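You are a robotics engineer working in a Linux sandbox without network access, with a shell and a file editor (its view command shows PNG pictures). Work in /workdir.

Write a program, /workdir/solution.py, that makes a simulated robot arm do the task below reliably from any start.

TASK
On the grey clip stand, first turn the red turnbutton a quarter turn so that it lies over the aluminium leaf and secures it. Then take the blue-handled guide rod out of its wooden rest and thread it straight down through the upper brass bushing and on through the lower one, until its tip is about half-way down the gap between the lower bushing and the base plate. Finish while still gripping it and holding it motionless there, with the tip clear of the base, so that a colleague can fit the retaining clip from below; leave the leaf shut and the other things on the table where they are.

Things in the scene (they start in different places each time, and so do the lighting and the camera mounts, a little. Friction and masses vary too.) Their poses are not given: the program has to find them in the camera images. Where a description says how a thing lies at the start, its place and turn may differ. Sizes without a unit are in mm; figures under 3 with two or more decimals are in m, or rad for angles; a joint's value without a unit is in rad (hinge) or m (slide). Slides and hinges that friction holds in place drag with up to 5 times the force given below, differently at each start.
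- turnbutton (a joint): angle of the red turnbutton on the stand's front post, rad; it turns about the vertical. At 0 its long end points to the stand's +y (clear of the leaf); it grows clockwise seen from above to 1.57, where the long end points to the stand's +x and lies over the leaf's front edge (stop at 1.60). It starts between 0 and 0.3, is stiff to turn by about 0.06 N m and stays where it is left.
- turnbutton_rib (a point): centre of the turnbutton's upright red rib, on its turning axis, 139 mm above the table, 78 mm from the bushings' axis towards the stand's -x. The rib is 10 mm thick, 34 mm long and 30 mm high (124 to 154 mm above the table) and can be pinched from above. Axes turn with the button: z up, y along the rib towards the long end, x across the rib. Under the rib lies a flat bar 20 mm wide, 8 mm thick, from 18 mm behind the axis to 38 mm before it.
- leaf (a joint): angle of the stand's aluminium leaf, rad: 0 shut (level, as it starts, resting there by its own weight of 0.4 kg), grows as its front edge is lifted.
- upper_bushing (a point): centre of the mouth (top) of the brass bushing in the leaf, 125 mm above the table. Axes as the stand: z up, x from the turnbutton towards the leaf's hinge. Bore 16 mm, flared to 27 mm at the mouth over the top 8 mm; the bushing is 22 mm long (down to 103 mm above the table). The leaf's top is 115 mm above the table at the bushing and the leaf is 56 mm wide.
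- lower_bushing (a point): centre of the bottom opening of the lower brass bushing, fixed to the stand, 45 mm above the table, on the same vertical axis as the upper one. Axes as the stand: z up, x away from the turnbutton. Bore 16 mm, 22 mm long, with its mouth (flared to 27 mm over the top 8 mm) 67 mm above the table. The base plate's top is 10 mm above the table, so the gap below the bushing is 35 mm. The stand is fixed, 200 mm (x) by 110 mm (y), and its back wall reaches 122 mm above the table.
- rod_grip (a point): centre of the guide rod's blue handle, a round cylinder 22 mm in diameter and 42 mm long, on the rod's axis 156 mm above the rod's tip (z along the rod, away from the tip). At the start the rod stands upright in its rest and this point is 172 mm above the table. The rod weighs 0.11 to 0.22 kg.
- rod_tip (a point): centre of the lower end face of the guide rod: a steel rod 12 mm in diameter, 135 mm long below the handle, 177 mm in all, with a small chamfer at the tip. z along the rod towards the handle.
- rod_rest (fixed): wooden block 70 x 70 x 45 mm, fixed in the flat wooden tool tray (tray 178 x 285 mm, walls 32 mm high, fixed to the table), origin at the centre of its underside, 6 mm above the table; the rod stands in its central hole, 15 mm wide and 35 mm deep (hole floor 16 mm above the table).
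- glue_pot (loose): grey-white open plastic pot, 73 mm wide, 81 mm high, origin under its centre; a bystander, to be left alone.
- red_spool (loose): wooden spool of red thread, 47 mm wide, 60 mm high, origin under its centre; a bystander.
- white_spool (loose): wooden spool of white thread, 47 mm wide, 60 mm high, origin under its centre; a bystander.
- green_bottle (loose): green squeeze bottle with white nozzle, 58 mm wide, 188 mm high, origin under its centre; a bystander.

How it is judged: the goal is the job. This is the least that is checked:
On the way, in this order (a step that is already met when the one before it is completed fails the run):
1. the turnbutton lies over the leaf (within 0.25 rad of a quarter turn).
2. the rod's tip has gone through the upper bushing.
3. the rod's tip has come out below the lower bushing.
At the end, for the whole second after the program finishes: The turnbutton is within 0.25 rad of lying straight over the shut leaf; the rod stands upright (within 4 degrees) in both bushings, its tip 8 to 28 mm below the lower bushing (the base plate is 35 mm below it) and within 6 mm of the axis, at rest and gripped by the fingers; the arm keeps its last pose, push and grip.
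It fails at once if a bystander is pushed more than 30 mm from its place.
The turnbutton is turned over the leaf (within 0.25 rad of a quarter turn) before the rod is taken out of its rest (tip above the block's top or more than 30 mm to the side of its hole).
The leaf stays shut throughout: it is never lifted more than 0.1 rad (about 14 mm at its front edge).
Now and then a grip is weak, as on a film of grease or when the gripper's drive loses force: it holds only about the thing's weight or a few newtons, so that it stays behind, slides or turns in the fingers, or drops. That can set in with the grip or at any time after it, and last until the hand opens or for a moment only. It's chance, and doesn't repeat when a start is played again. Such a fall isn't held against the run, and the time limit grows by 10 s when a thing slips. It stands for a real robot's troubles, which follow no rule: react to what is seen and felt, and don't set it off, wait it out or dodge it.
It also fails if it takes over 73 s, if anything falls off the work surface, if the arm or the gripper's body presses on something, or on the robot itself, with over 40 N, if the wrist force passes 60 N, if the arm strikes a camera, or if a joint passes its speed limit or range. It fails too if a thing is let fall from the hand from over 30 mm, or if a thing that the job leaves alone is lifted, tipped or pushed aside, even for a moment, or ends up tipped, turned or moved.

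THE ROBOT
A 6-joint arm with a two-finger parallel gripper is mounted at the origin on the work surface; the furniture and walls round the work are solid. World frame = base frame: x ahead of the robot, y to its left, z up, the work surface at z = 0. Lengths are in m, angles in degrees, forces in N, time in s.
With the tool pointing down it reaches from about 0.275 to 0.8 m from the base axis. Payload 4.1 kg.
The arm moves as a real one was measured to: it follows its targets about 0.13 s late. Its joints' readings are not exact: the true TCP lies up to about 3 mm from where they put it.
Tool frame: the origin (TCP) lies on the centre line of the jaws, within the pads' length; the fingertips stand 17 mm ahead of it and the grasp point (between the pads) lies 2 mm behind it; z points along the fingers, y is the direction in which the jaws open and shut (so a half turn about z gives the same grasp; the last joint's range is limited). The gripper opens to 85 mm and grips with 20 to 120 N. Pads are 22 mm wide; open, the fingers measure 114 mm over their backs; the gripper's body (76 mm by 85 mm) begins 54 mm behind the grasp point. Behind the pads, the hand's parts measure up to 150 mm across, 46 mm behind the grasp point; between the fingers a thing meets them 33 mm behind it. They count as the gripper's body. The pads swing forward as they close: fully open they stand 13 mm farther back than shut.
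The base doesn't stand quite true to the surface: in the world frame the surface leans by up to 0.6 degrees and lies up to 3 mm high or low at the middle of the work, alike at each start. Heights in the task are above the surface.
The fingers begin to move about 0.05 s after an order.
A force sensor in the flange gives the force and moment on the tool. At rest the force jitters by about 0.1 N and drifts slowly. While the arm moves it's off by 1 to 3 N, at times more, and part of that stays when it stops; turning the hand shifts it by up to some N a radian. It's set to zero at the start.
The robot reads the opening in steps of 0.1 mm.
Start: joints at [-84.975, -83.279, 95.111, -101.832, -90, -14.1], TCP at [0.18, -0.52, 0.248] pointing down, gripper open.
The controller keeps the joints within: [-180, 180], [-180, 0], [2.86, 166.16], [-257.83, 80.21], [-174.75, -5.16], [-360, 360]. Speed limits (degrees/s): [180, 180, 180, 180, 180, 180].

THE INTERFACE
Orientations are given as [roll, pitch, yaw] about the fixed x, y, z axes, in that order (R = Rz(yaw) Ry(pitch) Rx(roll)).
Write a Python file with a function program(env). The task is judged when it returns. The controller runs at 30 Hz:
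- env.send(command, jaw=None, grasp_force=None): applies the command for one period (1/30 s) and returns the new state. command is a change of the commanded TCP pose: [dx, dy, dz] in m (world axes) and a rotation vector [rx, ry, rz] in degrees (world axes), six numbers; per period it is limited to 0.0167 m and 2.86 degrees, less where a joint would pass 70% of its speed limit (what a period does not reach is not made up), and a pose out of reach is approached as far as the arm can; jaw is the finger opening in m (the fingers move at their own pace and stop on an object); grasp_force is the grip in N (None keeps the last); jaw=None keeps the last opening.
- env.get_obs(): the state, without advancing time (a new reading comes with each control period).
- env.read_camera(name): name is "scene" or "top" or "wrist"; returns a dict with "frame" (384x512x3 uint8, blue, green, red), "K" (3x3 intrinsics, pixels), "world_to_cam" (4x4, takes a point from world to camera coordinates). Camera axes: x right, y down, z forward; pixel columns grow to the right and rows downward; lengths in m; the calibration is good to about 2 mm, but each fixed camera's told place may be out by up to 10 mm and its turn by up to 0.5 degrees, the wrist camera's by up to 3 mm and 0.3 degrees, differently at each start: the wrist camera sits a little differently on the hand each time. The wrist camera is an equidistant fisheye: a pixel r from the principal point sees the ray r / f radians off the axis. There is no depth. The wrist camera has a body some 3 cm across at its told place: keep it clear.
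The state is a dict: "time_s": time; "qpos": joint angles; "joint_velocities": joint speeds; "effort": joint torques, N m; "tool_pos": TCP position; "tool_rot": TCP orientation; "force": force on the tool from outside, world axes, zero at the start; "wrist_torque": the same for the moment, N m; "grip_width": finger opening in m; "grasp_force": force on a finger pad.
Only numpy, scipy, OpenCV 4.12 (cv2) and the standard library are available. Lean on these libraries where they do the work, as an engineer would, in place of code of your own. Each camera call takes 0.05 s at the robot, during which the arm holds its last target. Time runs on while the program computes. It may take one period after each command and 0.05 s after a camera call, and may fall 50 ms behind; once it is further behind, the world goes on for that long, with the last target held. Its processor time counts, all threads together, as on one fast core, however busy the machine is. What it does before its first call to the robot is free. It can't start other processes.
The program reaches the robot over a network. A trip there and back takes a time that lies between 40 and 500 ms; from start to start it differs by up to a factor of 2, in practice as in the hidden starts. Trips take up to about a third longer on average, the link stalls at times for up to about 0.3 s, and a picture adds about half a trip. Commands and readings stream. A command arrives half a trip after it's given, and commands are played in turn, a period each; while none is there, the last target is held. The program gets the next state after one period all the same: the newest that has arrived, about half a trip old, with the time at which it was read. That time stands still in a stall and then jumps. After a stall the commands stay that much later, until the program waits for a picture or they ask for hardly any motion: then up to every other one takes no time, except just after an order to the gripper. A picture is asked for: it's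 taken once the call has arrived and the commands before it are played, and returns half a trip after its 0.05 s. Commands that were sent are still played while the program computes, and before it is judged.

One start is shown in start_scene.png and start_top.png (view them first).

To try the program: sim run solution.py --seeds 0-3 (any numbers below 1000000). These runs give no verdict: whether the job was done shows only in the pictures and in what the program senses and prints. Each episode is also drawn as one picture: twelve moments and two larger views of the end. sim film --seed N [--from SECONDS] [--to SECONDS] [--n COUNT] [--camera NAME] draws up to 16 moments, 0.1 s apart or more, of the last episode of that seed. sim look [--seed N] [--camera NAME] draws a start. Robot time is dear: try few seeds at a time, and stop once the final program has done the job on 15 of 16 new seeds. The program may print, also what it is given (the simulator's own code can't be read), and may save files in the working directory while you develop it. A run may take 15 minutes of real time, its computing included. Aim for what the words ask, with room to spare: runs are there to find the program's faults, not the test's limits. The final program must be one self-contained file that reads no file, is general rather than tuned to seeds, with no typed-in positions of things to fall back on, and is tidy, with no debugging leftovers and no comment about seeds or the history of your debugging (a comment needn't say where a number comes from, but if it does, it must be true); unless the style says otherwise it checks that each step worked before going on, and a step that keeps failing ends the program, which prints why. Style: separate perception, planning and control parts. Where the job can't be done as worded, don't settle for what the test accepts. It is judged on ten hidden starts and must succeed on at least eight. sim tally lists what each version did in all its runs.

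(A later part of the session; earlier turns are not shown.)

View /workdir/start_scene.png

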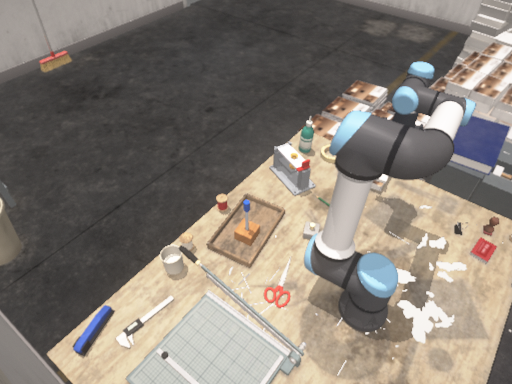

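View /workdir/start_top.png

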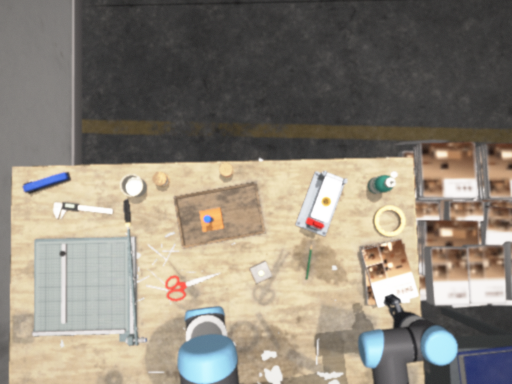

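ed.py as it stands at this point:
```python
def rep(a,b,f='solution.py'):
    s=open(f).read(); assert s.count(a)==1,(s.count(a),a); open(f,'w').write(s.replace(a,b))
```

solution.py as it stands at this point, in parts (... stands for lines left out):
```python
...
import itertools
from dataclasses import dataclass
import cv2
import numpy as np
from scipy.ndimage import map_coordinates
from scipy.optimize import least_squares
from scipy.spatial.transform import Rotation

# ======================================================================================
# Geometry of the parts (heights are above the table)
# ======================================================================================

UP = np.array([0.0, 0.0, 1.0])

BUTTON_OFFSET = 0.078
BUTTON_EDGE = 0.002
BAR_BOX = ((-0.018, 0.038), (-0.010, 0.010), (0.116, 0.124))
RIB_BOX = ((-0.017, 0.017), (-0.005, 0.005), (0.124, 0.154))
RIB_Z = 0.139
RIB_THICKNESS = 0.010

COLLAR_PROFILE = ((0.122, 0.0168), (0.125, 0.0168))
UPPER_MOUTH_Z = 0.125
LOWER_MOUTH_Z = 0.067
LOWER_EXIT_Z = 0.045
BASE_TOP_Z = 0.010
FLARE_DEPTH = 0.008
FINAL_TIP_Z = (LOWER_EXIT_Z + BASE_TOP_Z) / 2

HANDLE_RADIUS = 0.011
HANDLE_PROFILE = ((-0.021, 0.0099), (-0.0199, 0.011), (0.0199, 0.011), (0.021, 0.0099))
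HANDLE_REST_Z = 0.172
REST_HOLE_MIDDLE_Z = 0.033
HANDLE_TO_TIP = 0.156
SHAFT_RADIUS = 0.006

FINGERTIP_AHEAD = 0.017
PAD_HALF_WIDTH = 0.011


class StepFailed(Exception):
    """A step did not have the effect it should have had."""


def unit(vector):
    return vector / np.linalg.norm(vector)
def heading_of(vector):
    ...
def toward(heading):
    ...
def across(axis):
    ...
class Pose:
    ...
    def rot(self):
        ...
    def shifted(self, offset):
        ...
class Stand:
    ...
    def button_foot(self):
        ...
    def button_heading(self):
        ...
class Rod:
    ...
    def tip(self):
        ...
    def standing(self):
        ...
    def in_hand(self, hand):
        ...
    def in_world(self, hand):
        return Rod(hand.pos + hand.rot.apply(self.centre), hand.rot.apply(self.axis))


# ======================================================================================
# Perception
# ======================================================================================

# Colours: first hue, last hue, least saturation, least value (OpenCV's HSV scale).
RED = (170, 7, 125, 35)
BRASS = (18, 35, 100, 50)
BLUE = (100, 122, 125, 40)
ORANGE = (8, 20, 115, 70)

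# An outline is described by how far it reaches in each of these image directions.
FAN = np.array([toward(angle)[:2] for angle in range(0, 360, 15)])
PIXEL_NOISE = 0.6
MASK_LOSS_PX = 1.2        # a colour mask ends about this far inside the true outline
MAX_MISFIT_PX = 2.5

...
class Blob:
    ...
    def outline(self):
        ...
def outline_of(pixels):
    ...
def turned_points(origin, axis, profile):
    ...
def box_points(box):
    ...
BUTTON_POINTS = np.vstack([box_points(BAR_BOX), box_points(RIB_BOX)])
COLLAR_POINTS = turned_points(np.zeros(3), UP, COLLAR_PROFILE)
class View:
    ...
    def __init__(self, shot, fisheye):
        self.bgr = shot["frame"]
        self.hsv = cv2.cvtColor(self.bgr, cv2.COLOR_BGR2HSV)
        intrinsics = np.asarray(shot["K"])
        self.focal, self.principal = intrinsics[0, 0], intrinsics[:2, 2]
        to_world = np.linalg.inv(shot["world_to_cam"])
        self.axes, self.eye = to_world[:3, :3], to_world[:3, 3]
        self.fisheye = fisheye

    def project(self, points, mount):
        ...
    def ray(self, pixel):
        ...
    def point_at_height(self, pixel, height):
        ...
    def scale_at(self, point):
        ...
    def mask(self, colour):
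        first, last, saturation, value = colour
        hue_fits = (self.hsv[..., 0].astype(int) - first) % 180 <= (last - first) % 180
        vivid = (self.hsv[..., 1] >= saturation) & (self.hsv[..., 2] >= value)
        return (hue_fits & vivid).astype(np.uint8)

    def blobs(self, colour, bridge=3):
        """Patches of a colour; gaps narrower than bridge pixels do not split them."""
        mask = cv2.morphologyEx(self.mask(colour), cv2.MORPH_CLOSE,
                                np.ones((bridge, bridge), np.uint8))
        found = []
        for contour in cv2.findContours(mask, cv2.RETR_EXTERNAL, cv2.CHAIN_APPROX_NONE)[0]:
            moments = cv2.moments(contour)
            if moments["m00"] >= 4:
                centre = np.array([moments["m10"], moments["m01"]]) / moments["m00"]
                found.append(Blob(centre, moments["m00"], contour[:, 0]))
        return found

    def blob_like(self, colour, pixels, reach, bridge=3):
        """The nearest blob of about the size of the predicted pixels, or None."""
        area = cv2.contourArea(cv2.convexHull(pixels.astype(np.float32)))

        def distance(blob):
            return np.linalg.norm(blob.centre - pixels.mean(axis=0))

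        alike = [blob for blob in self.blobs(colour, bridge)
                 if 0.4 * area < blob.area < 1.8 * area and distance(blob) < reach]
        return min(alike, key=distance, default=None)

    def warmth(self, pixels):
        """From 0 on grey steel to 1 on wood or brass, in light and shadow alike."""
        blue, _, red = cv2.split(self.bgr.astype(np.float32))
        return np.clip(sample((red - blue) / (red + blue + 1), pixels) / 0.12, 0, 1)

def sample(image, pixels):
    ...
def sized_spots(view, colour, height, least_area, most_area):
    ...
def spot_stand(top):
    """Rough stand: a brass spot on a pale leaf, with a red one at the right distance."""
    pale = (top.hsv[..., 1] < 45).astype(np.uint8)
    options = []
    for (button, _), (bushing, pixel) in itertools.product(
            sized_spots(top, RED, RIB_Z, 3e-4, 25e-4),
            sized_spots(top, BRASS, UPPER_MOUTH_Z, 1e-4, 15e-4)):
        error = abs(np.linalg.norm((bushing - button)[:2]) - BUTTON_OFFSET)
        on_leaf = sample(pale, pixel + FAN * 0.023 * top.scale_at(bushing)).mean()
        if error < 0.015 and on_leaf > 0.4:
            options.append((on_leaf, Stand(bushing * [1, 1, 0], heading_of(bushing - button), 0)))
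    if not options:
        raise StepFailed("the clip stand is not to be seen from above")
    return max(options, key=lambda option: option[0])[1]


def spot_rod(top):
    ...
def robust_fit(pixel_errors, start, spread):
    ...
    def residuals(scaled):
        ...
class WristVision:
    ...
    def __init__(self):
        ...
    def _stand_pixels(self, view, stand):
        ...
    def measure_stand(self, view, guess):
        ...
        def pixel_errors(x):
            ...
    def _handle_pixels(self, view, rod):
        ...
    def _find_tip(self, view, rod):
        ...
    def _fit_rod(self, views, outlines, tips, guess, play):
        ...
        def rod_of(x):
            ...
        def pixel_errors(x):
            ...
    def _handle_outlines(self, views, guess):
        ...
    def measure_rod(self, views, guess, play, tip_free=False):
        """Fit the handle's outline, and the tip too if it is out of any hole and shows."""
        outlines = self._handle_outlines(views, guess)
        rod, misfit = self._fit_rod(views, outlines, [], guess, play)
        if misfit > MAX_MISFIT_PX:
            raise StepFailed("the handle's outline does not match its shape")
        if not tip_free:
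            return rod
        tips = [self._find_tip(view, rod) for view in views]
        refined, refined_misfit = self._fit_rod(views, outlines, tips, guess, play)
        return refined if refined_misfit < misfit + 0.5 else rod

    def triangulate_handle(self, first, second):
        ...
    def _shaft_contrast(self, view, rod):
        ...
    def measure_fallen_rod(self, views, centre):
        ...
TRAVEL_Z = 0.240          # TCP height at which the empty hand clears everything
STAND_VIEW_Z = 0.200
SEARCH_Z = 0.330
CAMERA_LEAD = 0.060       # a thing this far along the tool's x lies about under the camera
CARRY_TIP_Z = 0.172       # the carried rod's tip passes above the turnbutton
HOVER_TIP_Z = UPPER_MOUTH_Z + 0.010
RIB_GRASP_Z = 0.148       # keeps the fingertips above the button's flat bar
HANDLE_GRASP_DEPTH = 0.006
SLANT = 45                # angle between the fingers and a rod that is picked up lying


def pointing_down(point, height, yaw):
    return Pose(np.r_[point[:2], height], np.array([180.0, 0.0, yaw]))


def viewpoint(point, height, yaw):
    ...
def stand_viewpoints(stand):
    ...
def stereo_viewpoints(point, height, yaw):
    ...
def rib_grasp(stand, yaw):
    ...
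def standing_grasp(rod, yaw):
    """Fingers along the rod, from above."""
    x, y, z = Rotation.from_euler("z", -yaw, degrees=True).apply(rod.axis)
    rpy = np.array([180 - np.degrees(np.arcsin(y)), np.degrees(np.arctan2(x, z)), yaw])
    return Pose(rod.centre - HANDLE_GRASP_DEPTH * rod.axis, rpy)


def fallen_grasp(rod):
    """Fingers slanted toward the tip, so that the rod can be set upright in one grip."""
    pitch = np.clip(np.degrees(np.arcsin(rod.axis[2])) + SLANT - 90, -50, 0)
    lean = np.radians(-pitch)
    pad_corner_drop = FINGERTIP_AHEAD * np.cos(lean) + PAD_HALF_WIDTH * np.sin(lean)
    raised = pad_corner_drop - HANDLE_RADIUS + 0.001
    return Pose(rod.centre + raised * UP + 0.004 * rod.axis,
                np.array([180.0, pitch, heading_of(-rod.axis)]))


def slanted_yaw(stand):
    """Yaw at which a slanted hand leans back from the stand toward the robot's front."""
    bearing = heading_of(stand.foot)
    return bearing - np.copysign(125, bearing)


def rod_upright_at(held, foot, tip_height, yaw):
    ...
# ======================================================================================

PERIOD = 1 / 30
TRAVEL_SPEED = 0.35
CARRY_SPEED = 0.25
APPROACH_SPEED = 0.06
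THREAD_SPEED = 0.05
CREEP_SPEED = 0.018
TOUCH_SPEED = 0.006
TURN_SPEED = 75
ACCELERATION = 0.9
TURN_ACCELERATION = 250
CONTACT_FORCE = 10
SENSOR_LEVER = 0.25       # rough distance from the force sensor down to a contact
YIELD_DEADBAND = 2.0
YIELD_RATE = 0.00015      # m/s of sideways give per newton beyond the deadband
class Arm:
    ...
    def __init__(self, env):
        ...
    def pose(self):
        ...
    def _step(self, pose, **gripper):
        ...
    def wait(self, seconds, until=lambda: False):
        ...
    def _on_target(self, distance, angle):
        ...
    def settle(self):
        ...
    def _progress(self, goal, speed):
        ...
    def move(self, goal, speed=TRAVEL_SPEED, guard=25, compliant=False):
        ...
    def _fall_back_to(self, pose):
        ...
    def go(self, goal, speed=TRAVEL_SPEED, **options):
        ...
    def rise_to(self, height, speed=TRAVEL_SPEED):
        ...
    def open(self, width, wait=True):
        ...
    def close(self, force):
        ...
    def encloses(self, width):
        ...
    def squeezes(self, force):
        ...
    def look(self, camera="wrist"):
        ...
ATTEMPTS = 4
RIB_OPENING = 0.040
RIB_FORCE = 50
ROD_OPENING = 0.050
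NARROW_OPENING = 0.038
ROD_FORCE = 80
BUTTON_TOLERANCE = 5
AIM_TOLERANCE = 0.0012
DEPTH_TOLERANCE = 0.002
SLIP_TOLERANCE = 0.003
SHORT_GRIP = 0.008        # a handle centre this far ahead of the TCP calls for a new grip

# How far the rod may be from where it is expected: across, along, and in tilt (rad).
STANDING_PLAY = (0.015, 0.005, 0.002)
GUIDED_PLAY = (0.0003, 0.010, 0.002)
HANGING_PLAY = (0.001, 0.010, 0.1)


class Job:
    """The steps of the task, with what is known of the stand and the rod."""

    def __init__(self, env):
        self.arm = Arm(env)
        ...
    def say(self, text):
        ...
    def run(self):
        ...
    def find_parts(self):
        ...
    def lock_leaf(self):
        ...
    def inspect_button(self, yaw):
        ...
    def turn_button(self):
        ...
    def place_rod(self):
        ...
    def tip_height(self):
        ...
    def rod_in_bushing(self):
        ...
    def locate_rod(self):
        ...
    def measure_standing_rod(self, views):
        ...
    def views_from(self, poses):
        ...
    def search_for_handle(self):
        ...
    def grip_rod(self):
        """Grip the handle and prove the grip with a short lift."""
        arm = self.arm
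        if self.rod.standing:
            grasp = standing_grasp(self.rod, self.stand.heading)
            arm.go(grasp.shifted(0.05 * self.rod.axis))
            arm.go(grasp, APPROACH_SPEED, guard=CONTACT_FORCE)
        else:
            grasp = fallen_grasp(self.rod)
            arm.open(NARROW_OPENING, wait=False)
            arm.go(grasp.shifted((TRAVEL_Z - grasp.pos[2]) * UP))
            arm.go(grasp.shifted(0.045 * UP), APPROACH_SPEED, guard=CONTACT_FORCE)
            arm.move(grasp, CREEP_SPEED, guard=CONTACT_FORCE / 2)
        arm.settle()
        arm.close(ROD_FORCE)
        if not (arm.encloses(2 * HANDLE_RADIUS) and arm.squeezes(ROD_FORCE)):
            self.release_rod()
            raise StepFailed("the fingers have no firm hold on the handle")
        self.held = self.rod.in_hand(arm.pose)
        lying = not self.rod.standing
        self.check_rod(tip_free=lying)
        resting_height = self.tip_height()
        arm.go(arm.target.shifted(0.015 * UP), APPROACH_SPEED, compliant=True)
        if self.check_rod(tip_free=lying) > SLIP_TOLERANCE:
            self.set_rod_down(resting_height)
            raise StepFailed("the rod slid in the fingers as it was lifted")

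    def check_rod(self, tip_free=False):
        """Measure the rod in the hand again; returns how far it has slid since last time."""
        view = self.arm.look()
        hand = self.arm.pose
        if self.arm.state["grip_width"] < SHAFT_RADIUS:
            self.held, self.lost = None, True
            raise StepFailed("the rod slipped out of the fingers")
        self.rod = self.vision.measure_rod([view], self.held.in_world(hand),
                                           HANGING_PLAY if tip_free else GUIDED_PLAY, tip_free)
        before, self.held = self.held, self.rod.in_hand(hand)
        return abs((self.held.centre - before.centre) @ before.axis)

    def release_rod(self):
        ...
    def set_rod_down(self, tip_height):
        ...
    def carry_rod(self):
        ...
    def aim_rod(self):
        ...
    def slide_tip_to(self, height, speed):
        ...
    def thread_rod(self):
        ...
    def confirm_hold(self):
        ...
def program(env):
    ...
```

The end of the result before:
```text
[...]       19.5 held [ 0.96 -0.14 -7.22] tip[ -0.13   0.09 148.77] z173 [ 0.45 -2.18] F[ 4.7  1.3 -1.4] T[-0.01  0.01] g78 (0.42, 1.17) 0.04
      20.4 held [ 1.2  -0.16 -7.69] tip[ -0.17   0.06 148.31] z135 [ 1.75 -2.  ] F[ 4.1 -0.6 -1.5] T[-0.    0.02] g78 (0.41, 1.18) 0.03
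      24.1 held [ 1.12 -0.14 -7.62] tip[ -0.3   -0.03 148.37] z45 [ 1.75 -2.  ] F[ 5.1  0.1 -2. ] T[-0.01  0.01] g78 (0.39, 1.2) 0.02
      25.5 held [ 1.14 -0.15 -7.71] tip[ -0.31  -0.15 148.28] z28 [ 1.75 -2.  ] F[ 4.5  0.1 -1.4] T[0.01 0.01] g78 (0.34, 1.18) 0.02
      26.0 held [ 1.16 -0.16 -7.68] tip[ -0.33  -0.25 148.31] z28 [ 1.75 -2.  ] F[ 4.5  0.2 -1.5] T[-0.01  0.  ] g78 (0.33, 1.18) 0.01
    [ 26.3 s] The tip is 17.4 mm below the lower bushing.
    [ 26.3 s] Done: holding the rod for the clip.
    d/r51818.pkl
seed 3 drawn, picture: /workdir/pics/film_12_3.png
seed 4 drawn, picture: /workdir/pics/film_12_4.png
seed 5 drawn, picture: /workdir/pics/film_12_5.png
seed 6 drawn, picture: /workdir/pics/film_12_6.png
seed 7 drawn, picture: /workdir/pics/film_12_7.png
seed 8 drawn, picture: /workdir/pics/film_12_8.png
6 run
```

```bash
cd /workdir; python3 - <<'E'
from ed import rep
rep('''GUIDED_PLAY = (0.0003, 0.010, 0.002)
HANGING_PLAY = (0.001, 0.010, 0.1)
''','''GUIDED_PLAY = (0.0002, 0.010, 0.002)
HANGING_PLAY = (0.0003, 0.010, 0.1)
SLANTED_PLAY = (0.003, 0.010, 0.2)
''')
rep('''        self.rod = self.vision.measure_rod([view], self.held.in_world(hand),
                                           HANGING_PLAY if tip_free else GUIDED_PLAY, tip_free)
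''','''        play = GUIDED_PLAY
        if tip_free:
            play = SLANTED_PLAY if is_slanted(self.held) else HANGING_PLAY
        self.rod = self.vision.measure_rod([view], self.held.in_world(hand), play, tip_free)
''')
rep('''def slanted_yaw(stand):''','''def is_slanted(held):
    return -held.axis[2] < np.cos(np.radians(15))


def slanted_yaw(stand):''')
E
cat > inj.py <<'E'

_S={'n':0}
def _inject(s,k):
    j=_J
    if _S['n']==0 and j.held is not None and TRIG(j):
        _S['n']=1; print('INJECT',_LOG[-1]['time_s'],j.arm.target.pos); return dict(jaw=JAW)
    if _S['n']>0:
        _S['n']+=1
        if _S['n']==DUR: return dict(jaw=0.0)
    return k
JAW=.026;DUR=20
E
(cat solution.py dbg.py inj.py; echo "TRIG=lambda j:j.tip_height()>.12") > dev.py; sim run dev.py --seeds 9 | grep -v " stand \["
(cat solution.py dbg.py inj.py; echo "TRIG=lambda j:j.arm.target.pos[1]<-.13") > dev.py; sim run dev.py --seeds 10 | grep -v " stand \["
```

```text
seed 9: ran (29.42 s)
  peaks (forces smoothed over 0.04 s; joint_speed as a share of its limit): {'wrist_N': 5.37, 'joint_speed': 0.43}
  printed:
    [  9.8 s] The turnbutton lies over the leaf, at 90 degrees.
    [ 13.1 s] threading the rod: the handle's outline does not match its shape
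    [ 18.1 s] threading the rod: the handle's outline does not match its shape
    [ 23.2 s] threading the rod: the handle's outline does not match its shape
    [ 28.1 s] threading the rod: the handle's outline does not match its shape
    [ 28.1 s] Giving up: threading the rod failed 4 times.
    d/r28052.pkl
seed 9 drawn, picture: /workdir/pics/film_13_9.png
1 run
seed 10: stopped at 32.53 s: the force at the wrist passed 60 N (32.53 s, 0.07 s of it while the program computed)
  peaks (forces smoothed over 0.04 s; joint_speed as a share of its limit): {'wrist_N': 64.08, 'joint_speed': 0.57}
  printed:
    [ 10.0 s] The turnbutton lies over the leaf, at 90 degrees.
      12.9 rod [490.47 -86.11 168.01] ax[ 0.05 -0.02 57.3 ] 0 (0.35, 1.18) 0.12
      15.0 held [-0.01  0.03 -6.03] tip[ -0.09   0.03 149.97] z15 0 F[-0.5 -0.3  2.6] T[0.1  0.06] g78 (0.48, 1.14) 0.01
      15.7 held [ 0.05  0.   -6.06] tip[ -0.04  -0.14 149.94] z30 0 F[ 0.3 -0.7 -2.3] T[ 0.02 -0.04] g78 (0.46, 1.16) 0.02
    INJECT 17.0417 [ 0.5  -0.13  0.32]
    [ 18.6 s] threading the rod: the rod slipped out of the fingers
      23.4 rod [ 677.53 -189.22   10.57] ax[56.55 -8.23  4.14] [3.9  2.75] (0.36, 1.07) 0.26
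    d/r9186.pkl
seed 10 drawn, picture: /workdir/pics/film_14_10.png
1 run
```

```bash
cd /workdir; cat > show.py <<'E'
import pickle,sys,cv2,numpy as np
im=[]
for a in sys.argv[1:]:
    n,ids=a.split(':'); P,L=pickle.load(open(f'd/r{n}.pkl','rb')); print([round(p[2]['time_s'],1) for p in P])
    im+=[P[int(i)][1]['frame'] for i in ids.split(',')]
while len(im)%3: im.append(im[0]*0)
cv2.imwrite('m.png',np.vstack([np.hstack(im[i:i+3]) for i in range(0,len(im),3)]))
E
python3 show.py 28052:5,6,7 9186:-4,-2,-1; python3 -c "
import pickle,numpy as np
P,L=pickle.load(open('d/r9186.pkl','rb'))
for o in L[-60::2]: print(round(o['time_s'],2),(o['tool_pos']*1e3).round(1),o['tool_rot'].round(0),o['force'].round(1),round(o['grip_width'],4),round(o['grasp_force']))"
```

View /workdir/m.png

View /workdir/pics/film_14_10.png

```text
[0.1, 2.0, 4.0, 5.0, 9.8, 12.1, 13.1, 14.8, 15.9, 17.2, 18.1, 19.9, 21.0, 22.2, 23.2, 24.8, 25.9, 27.2, 28.1]
[0.1, 2.3, 4.2, 5.3, 10.0, 12.1, 13.1, 15.2, 15.8, 18.6, 20.4, 21.4, 22.5, 23.6]
30.52 [ 652.4 -179.9   47. ] [-180.  -39.  169.] [ 1.8  1.6 -0.3] 0.038 0
30.59 [ 652.4 -179.9   45.8] [-180.  -39.  169.] [1.3 0.6 0.2] 0.038 0
30.65 [ 652.4 -179.9   44.7] [-180.  -39.  169.] [ 1.4  1.1 -0.6] 0.038 0
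30.73 [ 652.4 -179.9   43.4] [-180.  -39.  169.] [0.6 0.8 0.9] 0.038 0
30.79 [ 652.4 -179.9   42.2] [-180.  -39.  169.] [ 1.2  0.4 -0.2] 0.038 0
30.86 [ 652.4 -179.9   41. ] [-180.  -39.  169.] [1.8 0.5 0.5] 0.038 0
30.93 [ 652.4 -179.9   39.8] [-180.  -39.  169.] [1.2 1.4 0.4] 0.038 0
30.99 [ 652.4 -179.9   38.6] [-180.  -39.  169.] [1.2 1.6 0.7] 0.038 0
31.05 [ 652.4 -179.9   37.5] [-180.  -39.  169.] [1.  1.3 0.3] 0.038 0
31.12 [ 652.4 -179.9   36.2] [-180.  -39.  169.] [ 1.9  2.4 -0. ] 0.038 0
31.19 [ 652.4 -179.9   35. ] [-180.  -39.  169.] [ 1.8  1.4 -0.2] 0.038 0
31.26 [ 652.4 -179.9   33.8] [-180.  -39.  169.] [ 1.4  0.9 -0.6] 0.038 0
31.32 [ 652.4 -179.9   32.6] [-180.  -39.  169.] [ 1.7  0.6 -0.1] 0.038 0
31.39 [ 652.4 -179.9   31.3] [-180.  -39.  169.] [ 2.   1.9 -0.3] 0.038 0
31.46 [ 652.4 -179.9   30.2] [-180.  -39.  169.] [ 1.6  1.2 -0.1] 0.038 0
31.52 [ 652.4 -179.9   29.1] [-180.  -39.  169.] [ 0.7  0.2 -0.3] 0.038 0
31.58 [ 652.4 -179.9   27.9] [-180.  -39.  169.] [ 0.4  1.  -0.2] 0.038 0
31.66 [ 652.4 -179.9   26.6] [-180.  -39.  169.] [1.4 1.7 0.3] 0.038 0
31.73 [ 652.4 -179.9   25.4] [-180.  -39.  169.] [2.  1.8 0.1] 0.038 0
31.79 [ 652.4 -179.9   24.2] [-180.  -39.  169.] [ 2.1  0.5 -0. ] 0.038 0
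31.86 [ 652.4 -179.9   23. ] [-180.  -39.  169.] [2.1 1.5 0.2] 0.038 0
31.89 [ 652.4 -179.9   22.4] [-180.  -39.  169.] [2.1 1.1 0.1] 0.038 0
31.98 [ 652.4 -179.9   20.7] [-180.  -39.  169.] [ 2.3  0.6 -0.2] 0.038 0
32.06 [ 652.4 -179.9   19.4] [-180.  -39.  169.] [ 1.3  1.2 -0.8] 0.038 0
32.12 [ 652.4 -179.9   18.2] [-180.  -39.  169.] [ 1.3  1.4 -0.4] 0.038 0
32.19 [ 652.4 -179.9   17. ] [-180.  -39.  169.] [ 1.1  0.1 -0.3] 0.038 0
32.25 [ 652.4 -179.9   15.9] [-180.  -39.  169.] [2.6 0.4 7.6] 0.038 5
32.33 [ 652.4 -179.9   15.6] [-180.  -39.  169.] [ 0.2  1.7 20. ] 0.038 10
32.39 [ 652.4 -179.9   15.3] [-180.  -39.  169.] [-1.5  2.8 30.2] 0.038 15
32.46 [ 652.5 -179.9   15.1] [-180.  -39.  169.] [-2.7  3.6 40.3] 0.038 20
```

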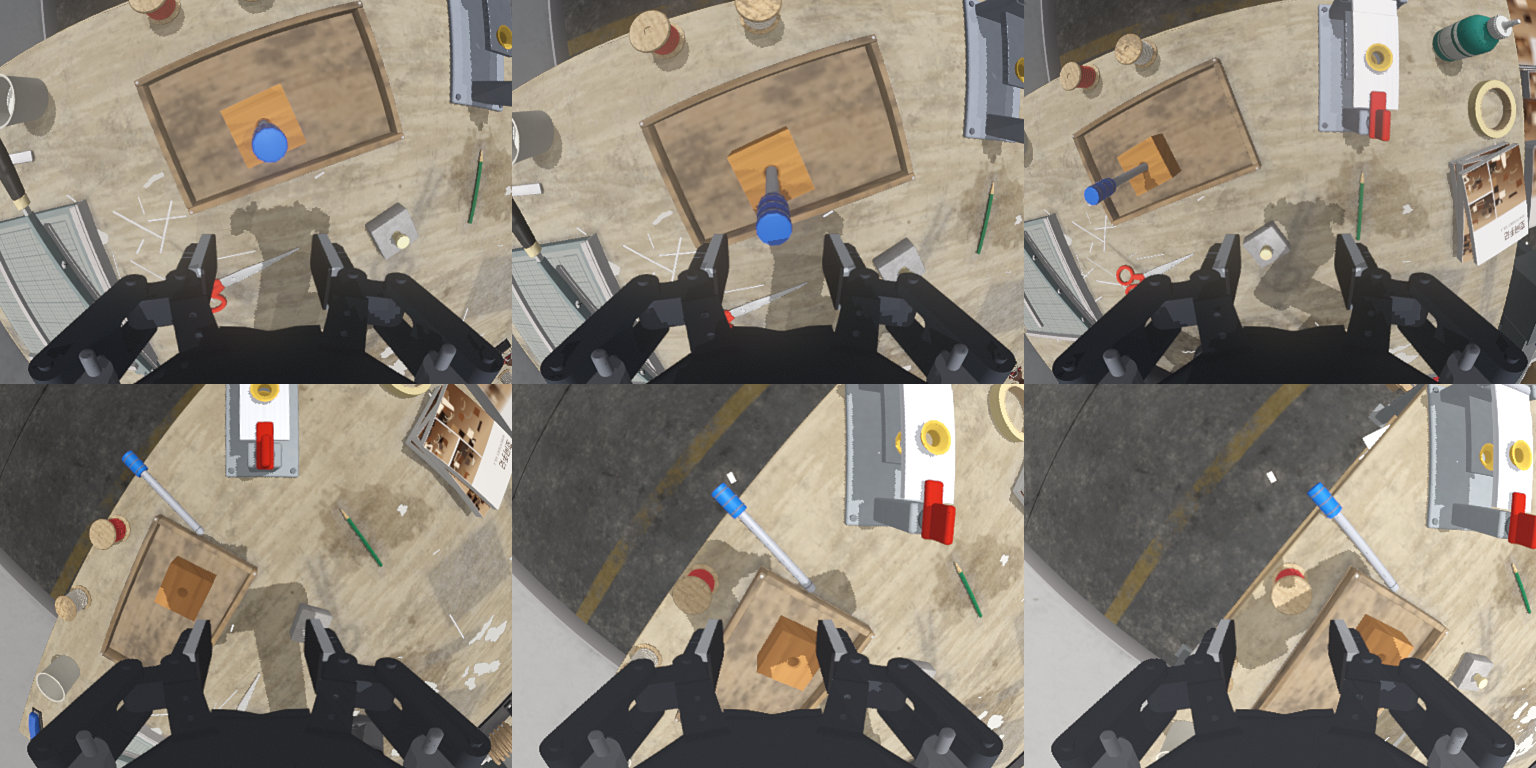

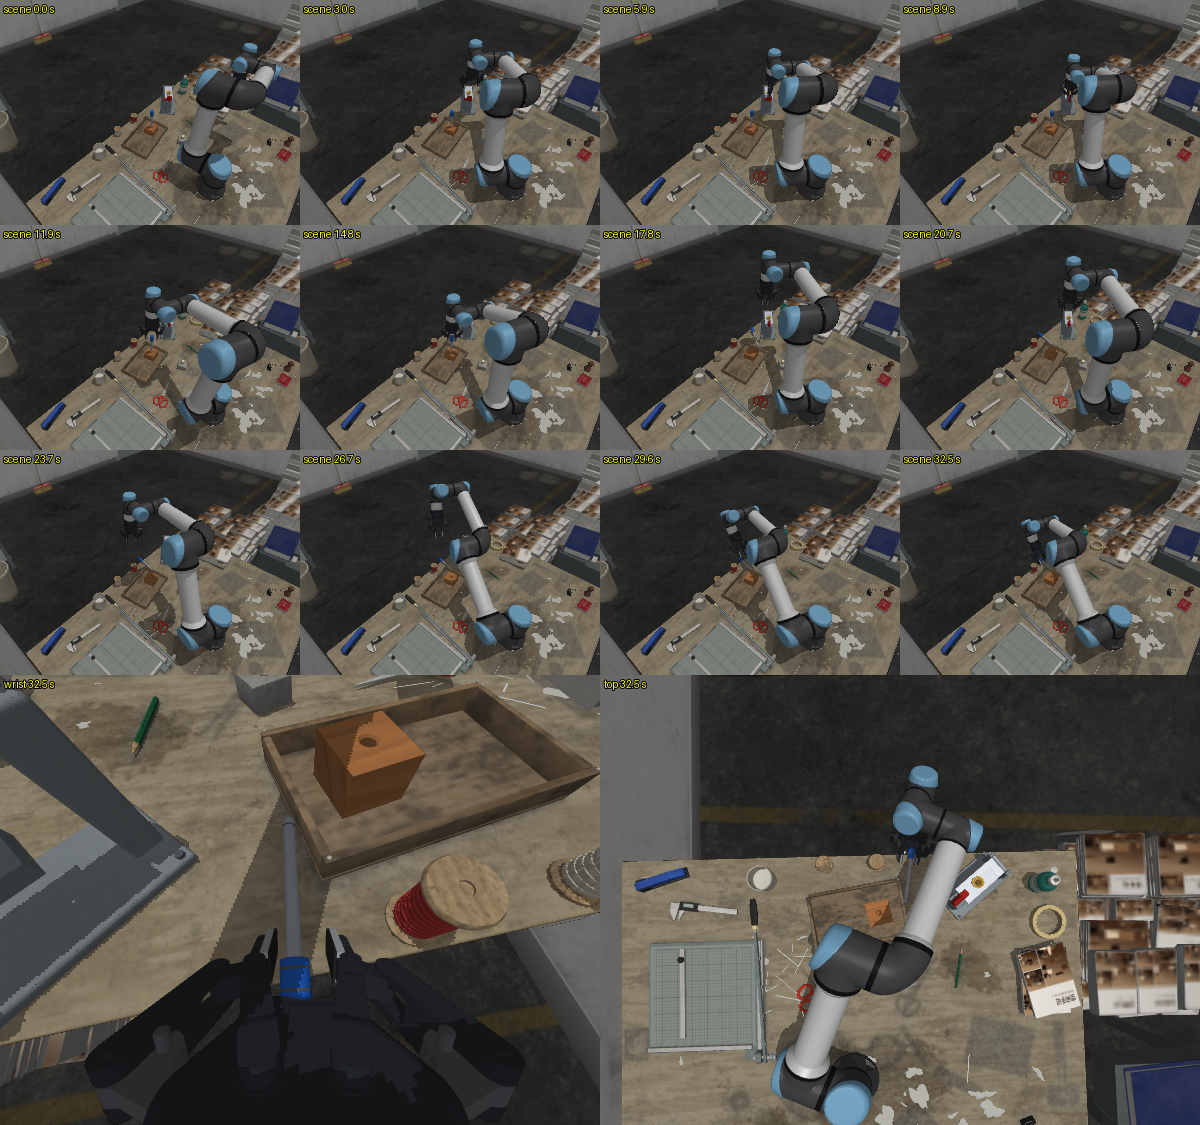

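```bash
cd /workdir; cat > t5.py <<'E'
from solution import *
import pickle,glob
for f in sorted(glob.glob('d/r*.pkl')):
    P,L=pickle.load(open(f,'rb')); out=[]
    for i,col in ((6,(95,145,50,25)),(8,(95,145,80,45)),(4,(160,9,90,25)),(4,(16,40,100,40))):
        v=View(P[i][1],1); bs=[b for b in v.blobs(col,5) if b.area>400]
        b=min(bs,key=lambda b:np.linalg.norm(b.centre-([260,100] if col[0]==16 else [260,230])))
        m=np.zeros((384,512),np.uint8); cv2.fillPoly(m,[b.contour],1); m=cv2.erode(m,np.ones((5,5),np.uint8))&v.mask(col)
        out.append(str(np.percentile(v.hsv[m>0],[3,20,97],axis=0).T.astype(int).tolist()).replace(' ',''))
    v=View(P[6][1],1)
    print(f,*out,np.median(v.hsv[:230].reshape(-1,3),axis=0))
P,L=pickle.load(open('d/r28052.pkl','rb')); v=View(P[6][1],1)
print(v.hsv[170:220:2,261].tolist()); print(v.bgr[170:220:2,261].tolist())
cv2.imwrite('m.png',cv2.resize(np.hstack([v.bgr[150:260,220:310],(v.bgr*v.mask(BLUE)[...,None])[150:260,220:310]]),None,fx=6,fy=6,interpolation=0))
E
python3 t5.py
```

View /workdir/m.png

```text
d/r19701.pkl [[107,108,113],[89,205,230],[89,118,218]] [[107,107,112],[121,213,228],[91,112,178]] [[1,1,3],[218,224,236],[87,126,201]] [[21,22,23],[156,162,175],[95,155,207]] [ 20.  42. 160.]
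d/r28052.pkl [[108,108,120],[68,121,180],[102,124,219]] [[108,109,118],[85,112,172],[100,117,226]] [[0,1,2],[114,150,195],[107,140,190]] [[20,20,22],[108,113,130],[156,166,208]] [ 19.  48. 176.]
d/r37674.pkl [[106,106,113],[89,155,216],[86,118,255]] [[106,106,112],[125,195,217],[98,121,247]] [[1,1,3],[211,216,231],[96,126,228]] [[20,21,23],[150,161,175],[108,134,244]] [ 19.  45. 157.]
d/r43571.pkl [[107,108,112],[93,194,208],[91,130,142]] [[107,108,111],[130,198,207],[110,134,146]] [[0,1,3],[201,205,220],[94,101,105]] [[20,22,23],[157,162,171],[102,163,200]] [ 20.  43. 180.]
d/r51818.pkl [[107,108,112],[92,206,221],[78,110,152]] [[107,108,112],[123,206,218],[96,117,159]] [[0,1,3],[216,223,239],[85,110,145]] [[19,21,22],[169,176,187],[94,161,212]] [ 18.  55. 184.]
d/r57839.pkl [[108,109,114],[76,156,186],[94,123,178]] [[107,107,111],[122,177,215],[108,126,180]] [[0,0,2],[147,159,203],[95,125,157]] [[19,21,23],[113,143,152],[113,172,215]] [ 19.  42. 173.]
d/r63065.pkl [[108,109,113],[107,207,222],[74,114,134]] [[108,109,112],[133,207,219],[89,120,140]] [[0,0,179],[209,217,238],[74,83,190]] [[21,22,23],[159,165,177],[87,159,210]] [ 18.  45. 168.]
d/r82168.pkl [[107,107,113],[94,199,219],[80,111,181]] [[107,107,111],[137,207,221],[92,112,178]] [[0,1,3],[211,220,236],[63,98,186]] [[20,22,25],[157,172,185],[93,173,219]] [ 19.  46. 186.]
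d/r9186.pkl [[106,107,111],[89,206,220],[98,136,164]] [[106,107,110],[124,209,220],[108,137,164]] [[1,1,3],[213,221,235],[95,109,180]] [[20,22,23],[167,173,182],[123,170,218]] [ 19.  53. 169.]
[[0, 8, 123], [0, 6, 122], [170, 6, 122], [0, 4, 123], [173, 8, 123], [165, 8, 124], [165, 8, 124], [160, 6, 122], [160, 6, 121], [150, 6, 120], [160, 6, 121], [122, 36, 105], [127, 42, 103], [117, 119, 124], [117, 119, 126], [122, 72, 103], [116, 92, 128], [115, 125, 126], [116, 113, 113], [128, 34, 91], [115, 114, 128], [114, 135, 130], [108, 157, 222], [108, 168, 220], [108, 168, 217]]
[[119, 119, 123], [119, 119, 122], [120, 119, 122], [121, 121, 123], [120, 119, 123], [122, 120, 124], [122, 120, 124], [121, 119, 122], [120, 118, 121], [120, 117, 120], [120, 118, 121], [105, 90, 91], [103, 86, 90], [124, 72, 66], [126, 73, 67], [103, 74, 76], [128, 88, 82], [126, 75, 64], [113, 69, 63], [91, 79, 82], [128, 81, 71], [130, 74, 61], [222, 139, 85], [220, 133, 75], [217, 129, 74]]
```

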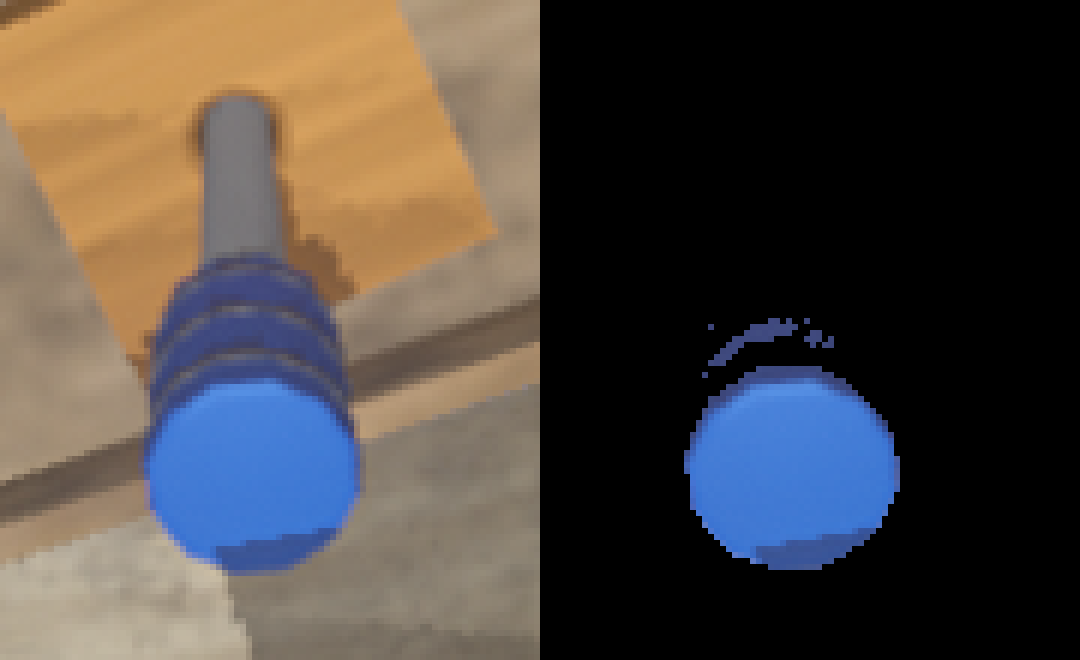

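```bash
cd /workdir; python3 - <<'E'
from ed import rep
rep('''# Colours: first hue, last hue, least saturation, least value (OpenCV's HSV scale).
RED = (170, 7, 125, 35)
BRASS = (18, 35, 100, 50)
BLUE = (100, 122, 125, 40)
ORANGE = (8, 20, 115, 70)
''','''# Colours: first hue, last hue, least saturation (OpenCV's HSV scale).
RED = (168, 7, 80)
BRASS = (16, 36, 72)
BLUE = (98, 130, 72)
ORANGE = (8, 21, 100)
MIN_CHROMA = 30
''')
rep('''        first, last, saturation, value = colour
        hue_fits = (self.hsv[..., 0].astype(int) - first) % 180 <= (last - first) % 180
        vivid = (self.hsv[..., 1] >= saturation) & (self.hsv[..., 2] >= value)
        return (hue_fits & vivid).astype(np.uint8)
''','''        first, last, saturation = colour
        hues = ((np.arange(256) - first) % 180 <= (last - first) % 180).astype(np.uint8)
        return cv2.LUT(self.hue, hues) & (self.saturation >= saturation) & self.coloured
''')
rep('''        self.hsv = cv2.cvtColor(self.bgr, cv2.COLOR_BGR2HSV)
''','''        self.hue, self.saturation, value = cv2.split(cv2.cvtColor(self.bgr, cv2.COLOR_BGR2HSV))
        self.coloured = cv2.multiply(self.saturation, value, scale=1 / 255) >= MIN_CHROMA
''')
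rep('(top.hsv[..., 1] < 45)','(top.saturation < 45)')
rep('''cv2.RETR_EXTERNAL, cv2.CHAIN_APPROX_NONE)[0]:
            moments = cv2.moments(contour)
            if moments["m00"] >= 4:
''','''cv2.RETR_LIST, cv2.CHAIN_APPROX_NONE)[0]:
            if cv2.contourArea(contour, oriented=True) <= -4:    # outer borders count negative
                moments = cv2.moments(contour)
''')
rep('''        """The nearest blob of about the size of the predicted pixels, or None."""
''','''        """The nearest blob of about the size of the predicted pixels, or None.

        Its edge is cut at a share of its own saturation, which depends on the light.
        """
''')
rep('''        alike = [blob for blob in self.blobs(colour, bridge)
                 if 0.4 * area < blob.area < 1.8 * area and distance(blob) < reach]
        return min(alike, key=distance, default=None)
''','''        def nearest(saturation):
            alike = [blob for blob in self.blobs((*colour[:2], saturation), bridge)
                     if 0.4 * area < blob.area < 1.8 * area and distance(blob) < reach]
            return min(alike, key=distance, default=None)

        rough = nearest(colour[2]) or nearest(1.6 * colour[2])
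        if rough is None:
            return None
        inside = cv2.fillPoly(np.zeros_like(self.hue), [rough.contour], 1) & self.mask(colour)
        return nearest(0.6 * np.percentile(self.saturation[inside > 0], 25))
''')
rep('''        refined, refined_misfit =''','''        if all(tip is None for tip in tips):
            play = (*play[:2], 0.005)    # the handle alone shows only a gross tilt
        refined, refined_misfit =''')
# planning
s=open('solution.py').read()
a=s.index('def fallen_grasp'); b=s.index('def is_slanted')
s=s[:a]+'''def within_reach(hand):
    wrist = hand.pos - hand.rot.apply(WRIST_BEHIND * UP)
    return WRIST_RANGE[0] < np.linalg.norm(wrist[:2]) < WRIST_RANGE[1]


def clear_from_above(hand, stand, rest):
    """Whether the hand can come straight down to this pose past the stand and the rest."""
    points = hand.pos + hand.rot.apply(HAND_POINTS)
    local = Rotation.from_euler("z", -stand.heading, degrees=True).apply(points - stand.foot)
    in_stand = (np.abs(local) < STAND_EXTENT).all(axis=1)
    in_rest = ((np.linalg.norm((points - rest)[:, :2], axis=1) < REST_RADIUS)
               & (points[:, 2] < REST_TOP_Z))
    return not (in_stand | in_rest).any()


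def fallen_grasp(rod, stand, rest):
    """Fingers slanted toward the tip, so that the rod can be set upright in one grip."""
    elevation = np.degrees(np.arcsin(rod.axis[2]))
    for slant in SLANTS:
        lean = max(90 - slant - elevation, 0)
        pad_corner_drop = np.dot([FINGERTIP_AHEAD, PAD_HALF_WIDTH, 0], toward(lean))
        raised = pad_corner_drop - HANDLE_RADIUS + 0.001
        hand = Pose(rod.centre + raised * UP + 0.004 * rod.axis,
                    np.array([180.0, -lean, heading_of(-rod.axis)]))
        if within_reach(hand) and clear_from_above(hand, stand, rest):
            return hand
    raise StepFailed("the fallen rod lies where the hand cannot get at it")


'''+s[b:]
open('solution.py','w').write(s)
rep('''SLANT = 45                # angle between the fingers and a rod that is picked up lying
''','''SLANTS = range(50, 81, 5)  # angles between the fingers and a rod that is picked up lying
WRIST_BEHIND = 0.27       # from the TCP back to the wrist's centre
WRIST_RANGE = (0.28, 0.78)

# The half-open hand as cross-sections: distance behind the TCP, half depth, half width.
HAND_SECTIONS = ((-0.017, 0.011, 0.028), (0.020, 0.014, 0.042), (0.048, 0.020, 0.070),
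                 (0.056, 0.038, 0.060), (0.090, 0.038, 0.045), (0.140, 0.038, 0.045))
CAMERA_IN_HAND = (0.074, 0.0, -0.125)
HAND_POINTS = np.vstack(
    [[(x * depth, y * width, -behind) for x, y in itertools.product((-1, 0, 1), repeat=2)]
     for behind, depth, width in HAND_SECTIONS]
    + [np.add(CAMERA_IN_HAND, list(itertools.product((-0.018, 0.018), repeat=3)))])
''')
rep('''REST_HOLE_MIDDLE_Z = 0.033
HANDLE_TO_TIP = 0.156
SHAFT_RADIUS = 0.006
''','''HANDLE_TO_TIP = 0.156
SHAFT_RADIUS = 0.006

REST_HOLE_MIDDLE_Z = 0.033
REST_TOP_Z = 0.051
REST_RADIUS = 0.045
''')
rep('BUTTON_OFFSET = 0.078\n','STAND_EXTENT = (0.100, 0.052, 0.140)    # half length, half width and height of its bulk\nBUTTON_OFFSET = 0.078\n')
rep('''            grasp = fallen_grasp(self.rod)
            arm.open(NARROW_OPENING, wait=False)
            arm.go(grasp.shifted((TRAVEL_Z - grasp.pos[2]) * UP))
            arm.go(grasp.shifted(0.045 * UP), APPROACH_SPEED, guard=CONTACT_FORCE)
            arm.move(grasp, CREEP_SPEED, guard=CONTACT_FORCE / 2)
''','''            grasp = fallen_grasp(self.rod, self.stand, self.rest)
            arm.open(NARROW_OPENING, wait=False)
            arm.go(grasp.shifted((TRAVEL_Z - grasp.pos[2]) * UP))
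            arm.settle()
            arm.go(grasp.shifted(0.06 * UP), CARRY_SPEED, guard=CONTACT_FORCE)
            arm.go(grasp.shifted(0.035 * UP), THREAD_SPEED, guard=CONTACT_FORCE)
            arm.move(grasp, TOUCH_SPEED, guard=CONTACT_FORCE / 2)
''')
rep('CREEP_SPEED = 0.018\nTOUCH_SPEED = 0.006','CREEP_SPEED = 0.012\nTOUCH_SPEED = 0.007')
E
for s in $(seq 100 139); do sim look --seed $s --camera top; done | sed 's/picture: //' > looks.txt
cat > t6.py <<'E'
import solution
from solution import *
import pickle,glob,time
np.set_printoptions(precision=1,suppress=True,linewidth=170)
c=pickle.load(open(glob.glob('d/p0*')[0],'rb'))['top']
for f in [f'pics/look_{i}.png' for i in range(5,17)]+open('looks.txt').read().split():
    c['frame']=cv2.imread(f); v=View(c,0)
    try:
        s=spot_stand(v); r=spot_rod(v)
        sh=sorted([round(sample(v.mask(ORANGE), px + FAN * 0.022 * v.scale_at(p)).mean().item(),2) for p,px in sized_spots(v, BLUE, HANDLE_REST_Z, 0.4e-4, 12e-4)])[::-1][:3]
        ar=[min(v.blobs(col),key=lambda b:np.linalg.norm(b.centre-v.project(p,np.zeros(6))[0])).area/v.scale_at(p)**2*1e4 for col,p in ((RED,s.button_foot+.139*UP),(BRASS,s.foot+.125*UP),(BLUE,r.centre))]
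        print(f[-7:],s.foot[:2]*1e3,round(s.heading),r.centre[:2]*1e3,sh,np.array(ar))
    except StepFailed as e: print(f,e)
rf=solution.robust_fit
def r2(*a):
    global M; M=rf(*a); return M
solution.robust_fit=r2
for f in sorted(glob.glob('d/r*.pkl')):
    P,L=pickle.load(open(f,'rb')); V=[View(p[1],p[0]=='wrist') for p in P[:7]]
    w=WristVision(); s=spot_stand(V[0]); r=spot_rod(V[0])
    for i in (1,2,3,4):
        if i==4: s.button_angle=90
        s=w.measure_stand(V[i],s)
    m=M[1]; r=w.measure_rod(V[5:7],r,STANDING_PLAY); print(f,s.foot*1e3,m.round(2),r.centre*1e3,M[1].round(2),M[0][5].round(2))
E
python3 t6.py
```

```text
k_5.png [ 497.5 -328.3] -62 [477.5 -21.2] [1.0] [9.3 5.4 2.6]
k_6.png [ 529.5 -319.7] -50 [492.4 -32.7] [1.0] [9.3 5.  2.8]
k_7.png [ 518.8 -369.4] -47 [518.   -4.5] [0.96] [8.5 5.2 2.5]
k_8.png [ 523.  -292.5] -54 [516.4  37.9] [0.97] [10.1  5.1  3.6]
k_9.png [ 531.6 -330.2] -18 [496.1  30.4] [1.0] [10.   5.2  2.9]
_10.png [ 556.4 -345.2] -21 [484.2  -8.5] [0.98] [9.4 5.4 2.9]
_11.png [ 591.7 -327.4] -57 [510.  -54.3] [1.0] [8.7 4.7 2.3]
_12.png [ 480.9 -336.4] -67 [487.    5.8] [0.89] [9.  6.1 3.1]
_13.png [ 516.9 -326.2] -59 [484.7   2.4] [0.94] [8.8 4.9 3.1]
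_14.png [ 550.6 -349.1] -52 [507.1 -56.6] [1.0] [9.5 4.8 3. ]
_15.png [ 543.7 -326.7] -13 [476.1  14.3] [0.91] [9.4 5.3 3.5]
_16.png [ 525.9 -360.1] -67 [497.2 -27.7] [0.95] [9.5 5.3 2.8]
_17.png [ 516.8 -344. ] -66 [502.7 -44.2] [1.0] [8.2 4.8 2.6]
_18.png [ 563.8 -327.6] -33 [477.9  64.6] [0.8] [8.9 5.1 3.2]
_19.png [ 538.4 -332.5] -47 [500.7 -73.8] [1.0] [8.6 4.9 2.3]
_20.png [ 523.4 -339.2] -15 [485.1 -54.7] [1.0] [9.  4.9 2.6]
_21.png [ 526.5 -350.9] -60 [489.9  28.3] [0.8] [9.  4.9 3.5]
_22.png [ 541.8 -309.1] -35 [511.8 -26.5] [1.0] [8.6 5.1 2.5]
_23.png [ 564.5 -350.2] -40 [478.6  69.4] [0.71] [9.9 5.6 3.4]
_24.png [ 540.9 -271.4] -21 [491.1  -4. ] [0.93] [8.6 5.4 3.1]
_25.png [ 575.3 -332.1] -47 [531.6 -80.4] [1.0] [9.4 4.7 3.1]
_26.png [ 519.8 -336. ] -48 [479.2  -6.4] [1.0] [9.2 5.2 3.2]
_27.png [ 558.  -323.8] -39 [469.5  57.1] [0.73, 0.0] [9.1 5.9 3.2]
_28.png [ 550.9 -305. ] -26 [488.3 -14.6] [0.96] [9.1 6.1 3.1]
_29.png [ 519.2 -363. ] -66 [479.6 -18.8] [0.95] [8.6 5.2 2.7]
_30.png [ 548.  -315.2] -32 [489.3 -32.3] [1.0] [8.3 4.5 2.2]
_31.png [ 542.2 -346.3] -25 [488.3 -18.2] [1.0] [8.9 5.3 2.8]
_32.png [ 533.4 -346.2] -18 [504.2   3.4] [0.98] [9.7 4.9 2.3]
_33.png [ 511.6 -228.1] -10 [490.7 -43.5] [1.0] [8.9 4.9 2.6]
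_34.png [ 573.8 -368.1] -47 [505.3 -40.3] [0.97] [9.1 5.7 2.9]
_35.png [ 566.  -277.3] -55 [509.2 -61. ] [1.0] [8.6 5.  2.7]
_36.png [ 516.8 -280.6] -56 [491.9 -48.6] [1.0] [9.  5.  2.2]
_37.png [ 583.6 -345.9] -28 [499.8   8.2] [1.0] [9.2 5.2 2.9]
_38.png [ 505.1 -357.8] -31 [493.2 -57.4] [1.0] [8.5 4.5 2.4]
_39.png [ 560.8 -353.1] -53 [496.7  58.7] [0.83] [8.1 4.4 3. ]
_40.png [ 573.1 -325.2] -58 [517.4 -61. ] [1.0, 0.0, 0.0] [8.9 6.  3. ]
_41.png [ 530.3 -348.2] -21 [483.3  11.4] [0.84] [8.9 4.8 2.7]
_42.png [ 557.3 -371.1] -58 [508.8 -78.6] [1.0] [9.1 5.  2.6]
_43.png [ 555.5 -231.9] -6 [494.2   4.2] [1.0] [8.7 5.2 2.7]
_44.png [ 546.9 -328.2] -11 [523.2 -62.9] [1.0] [8.7 5.3 3.2]
_45.png [ 574.6 -289.6] -42 [511.5  51.8] [0.84] [9.5 5.1 3.2]
_46.png [ 506.6 -305.6] -15 [504.5 -37.2] [1.0] [9.5 5.4 2.9]
_47.png [ 558.1 -266.6] -42 [512.  44.] [0.98] [9.3 5.3 2.8]
_48.png [ 532.5 -319.4] -60 [508.5 -57. ] [1.0] [8.5 5.8 2.9]
_49.png [ 547.1 -240.8] -14 [514.4 -45.3] [1.0] [9.4 5.3 2.6]
_50.png [ 574.6 -324.1] -31 [508.4 -44.5] [1.0] [8.3 5.4 2.9]
_51.png [ 566.1 -342.7] -20 [467.4   1.5] [0.91] [9.9 5.1 3. ]
_52.png [ 558.3 -302.6] -7 [528.9 -20.2] [0.99, 0.0] [9.6 4.9 2.7]
_53.png [ 528.5 -307.3] -47 [489.7  15.3] [0.9] [8.4 5.1 2.4]
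_54.png [ 587.7 -351.7] -29 [499.9  26.4] [1.0] [9.5 5.2 2.6]
_55.png [ 537.7 -249.1] -10 [513.7 -74.6] [1.0] [7.4 4.9 2.7]
_56.png [ 496.9 -356. ] -65 [459.7  43.8] [0.79] [9.1 4.5 2.4]
d/r19701.pkl [ 501.9 -392.7   -0.5] 0.46 [491.9 -22.6 170.9] 0.35 1.18
d/r28052.pkl [ 542.8 -346.3   -1.4] 0.46 [462.7  -6.5 169.2] 0.95 1.23
d/r37674.pkl [ 514.2 -363.7   -2.3] 0.47 [493.7 -56.9 170.1] 0.36 1.25
d/r43571.pkl [ 511.  -357.6   -1.4] 0.34 [515.7 -82.8 170.3] 0.3 1.21
d/r51818.pkl [ 517.9 -352.5   -1.8] 0.35 [488.8  13.5 169.2] 0.4 1.19
d/r57839.pkl [ 500.9 -349.2   -4.3] 0.38 [488.3 -41.6 167.5] 0.35 1.17
d/r63065.pkl [ 494.  -326.1   -2.2] 0.42 [492.5   3.6 168.8] 0.35 1.2
d/r82168.pkl [ 514.9 -338.4   -3.3] 0.41 [479.1 -45.6 168.8] 0.44 1.22
d/r9186.pkl [ 568.1 -368.7   -3.1] 0.43 [490.4 -86.1 168. ] 0.36 1.14
```

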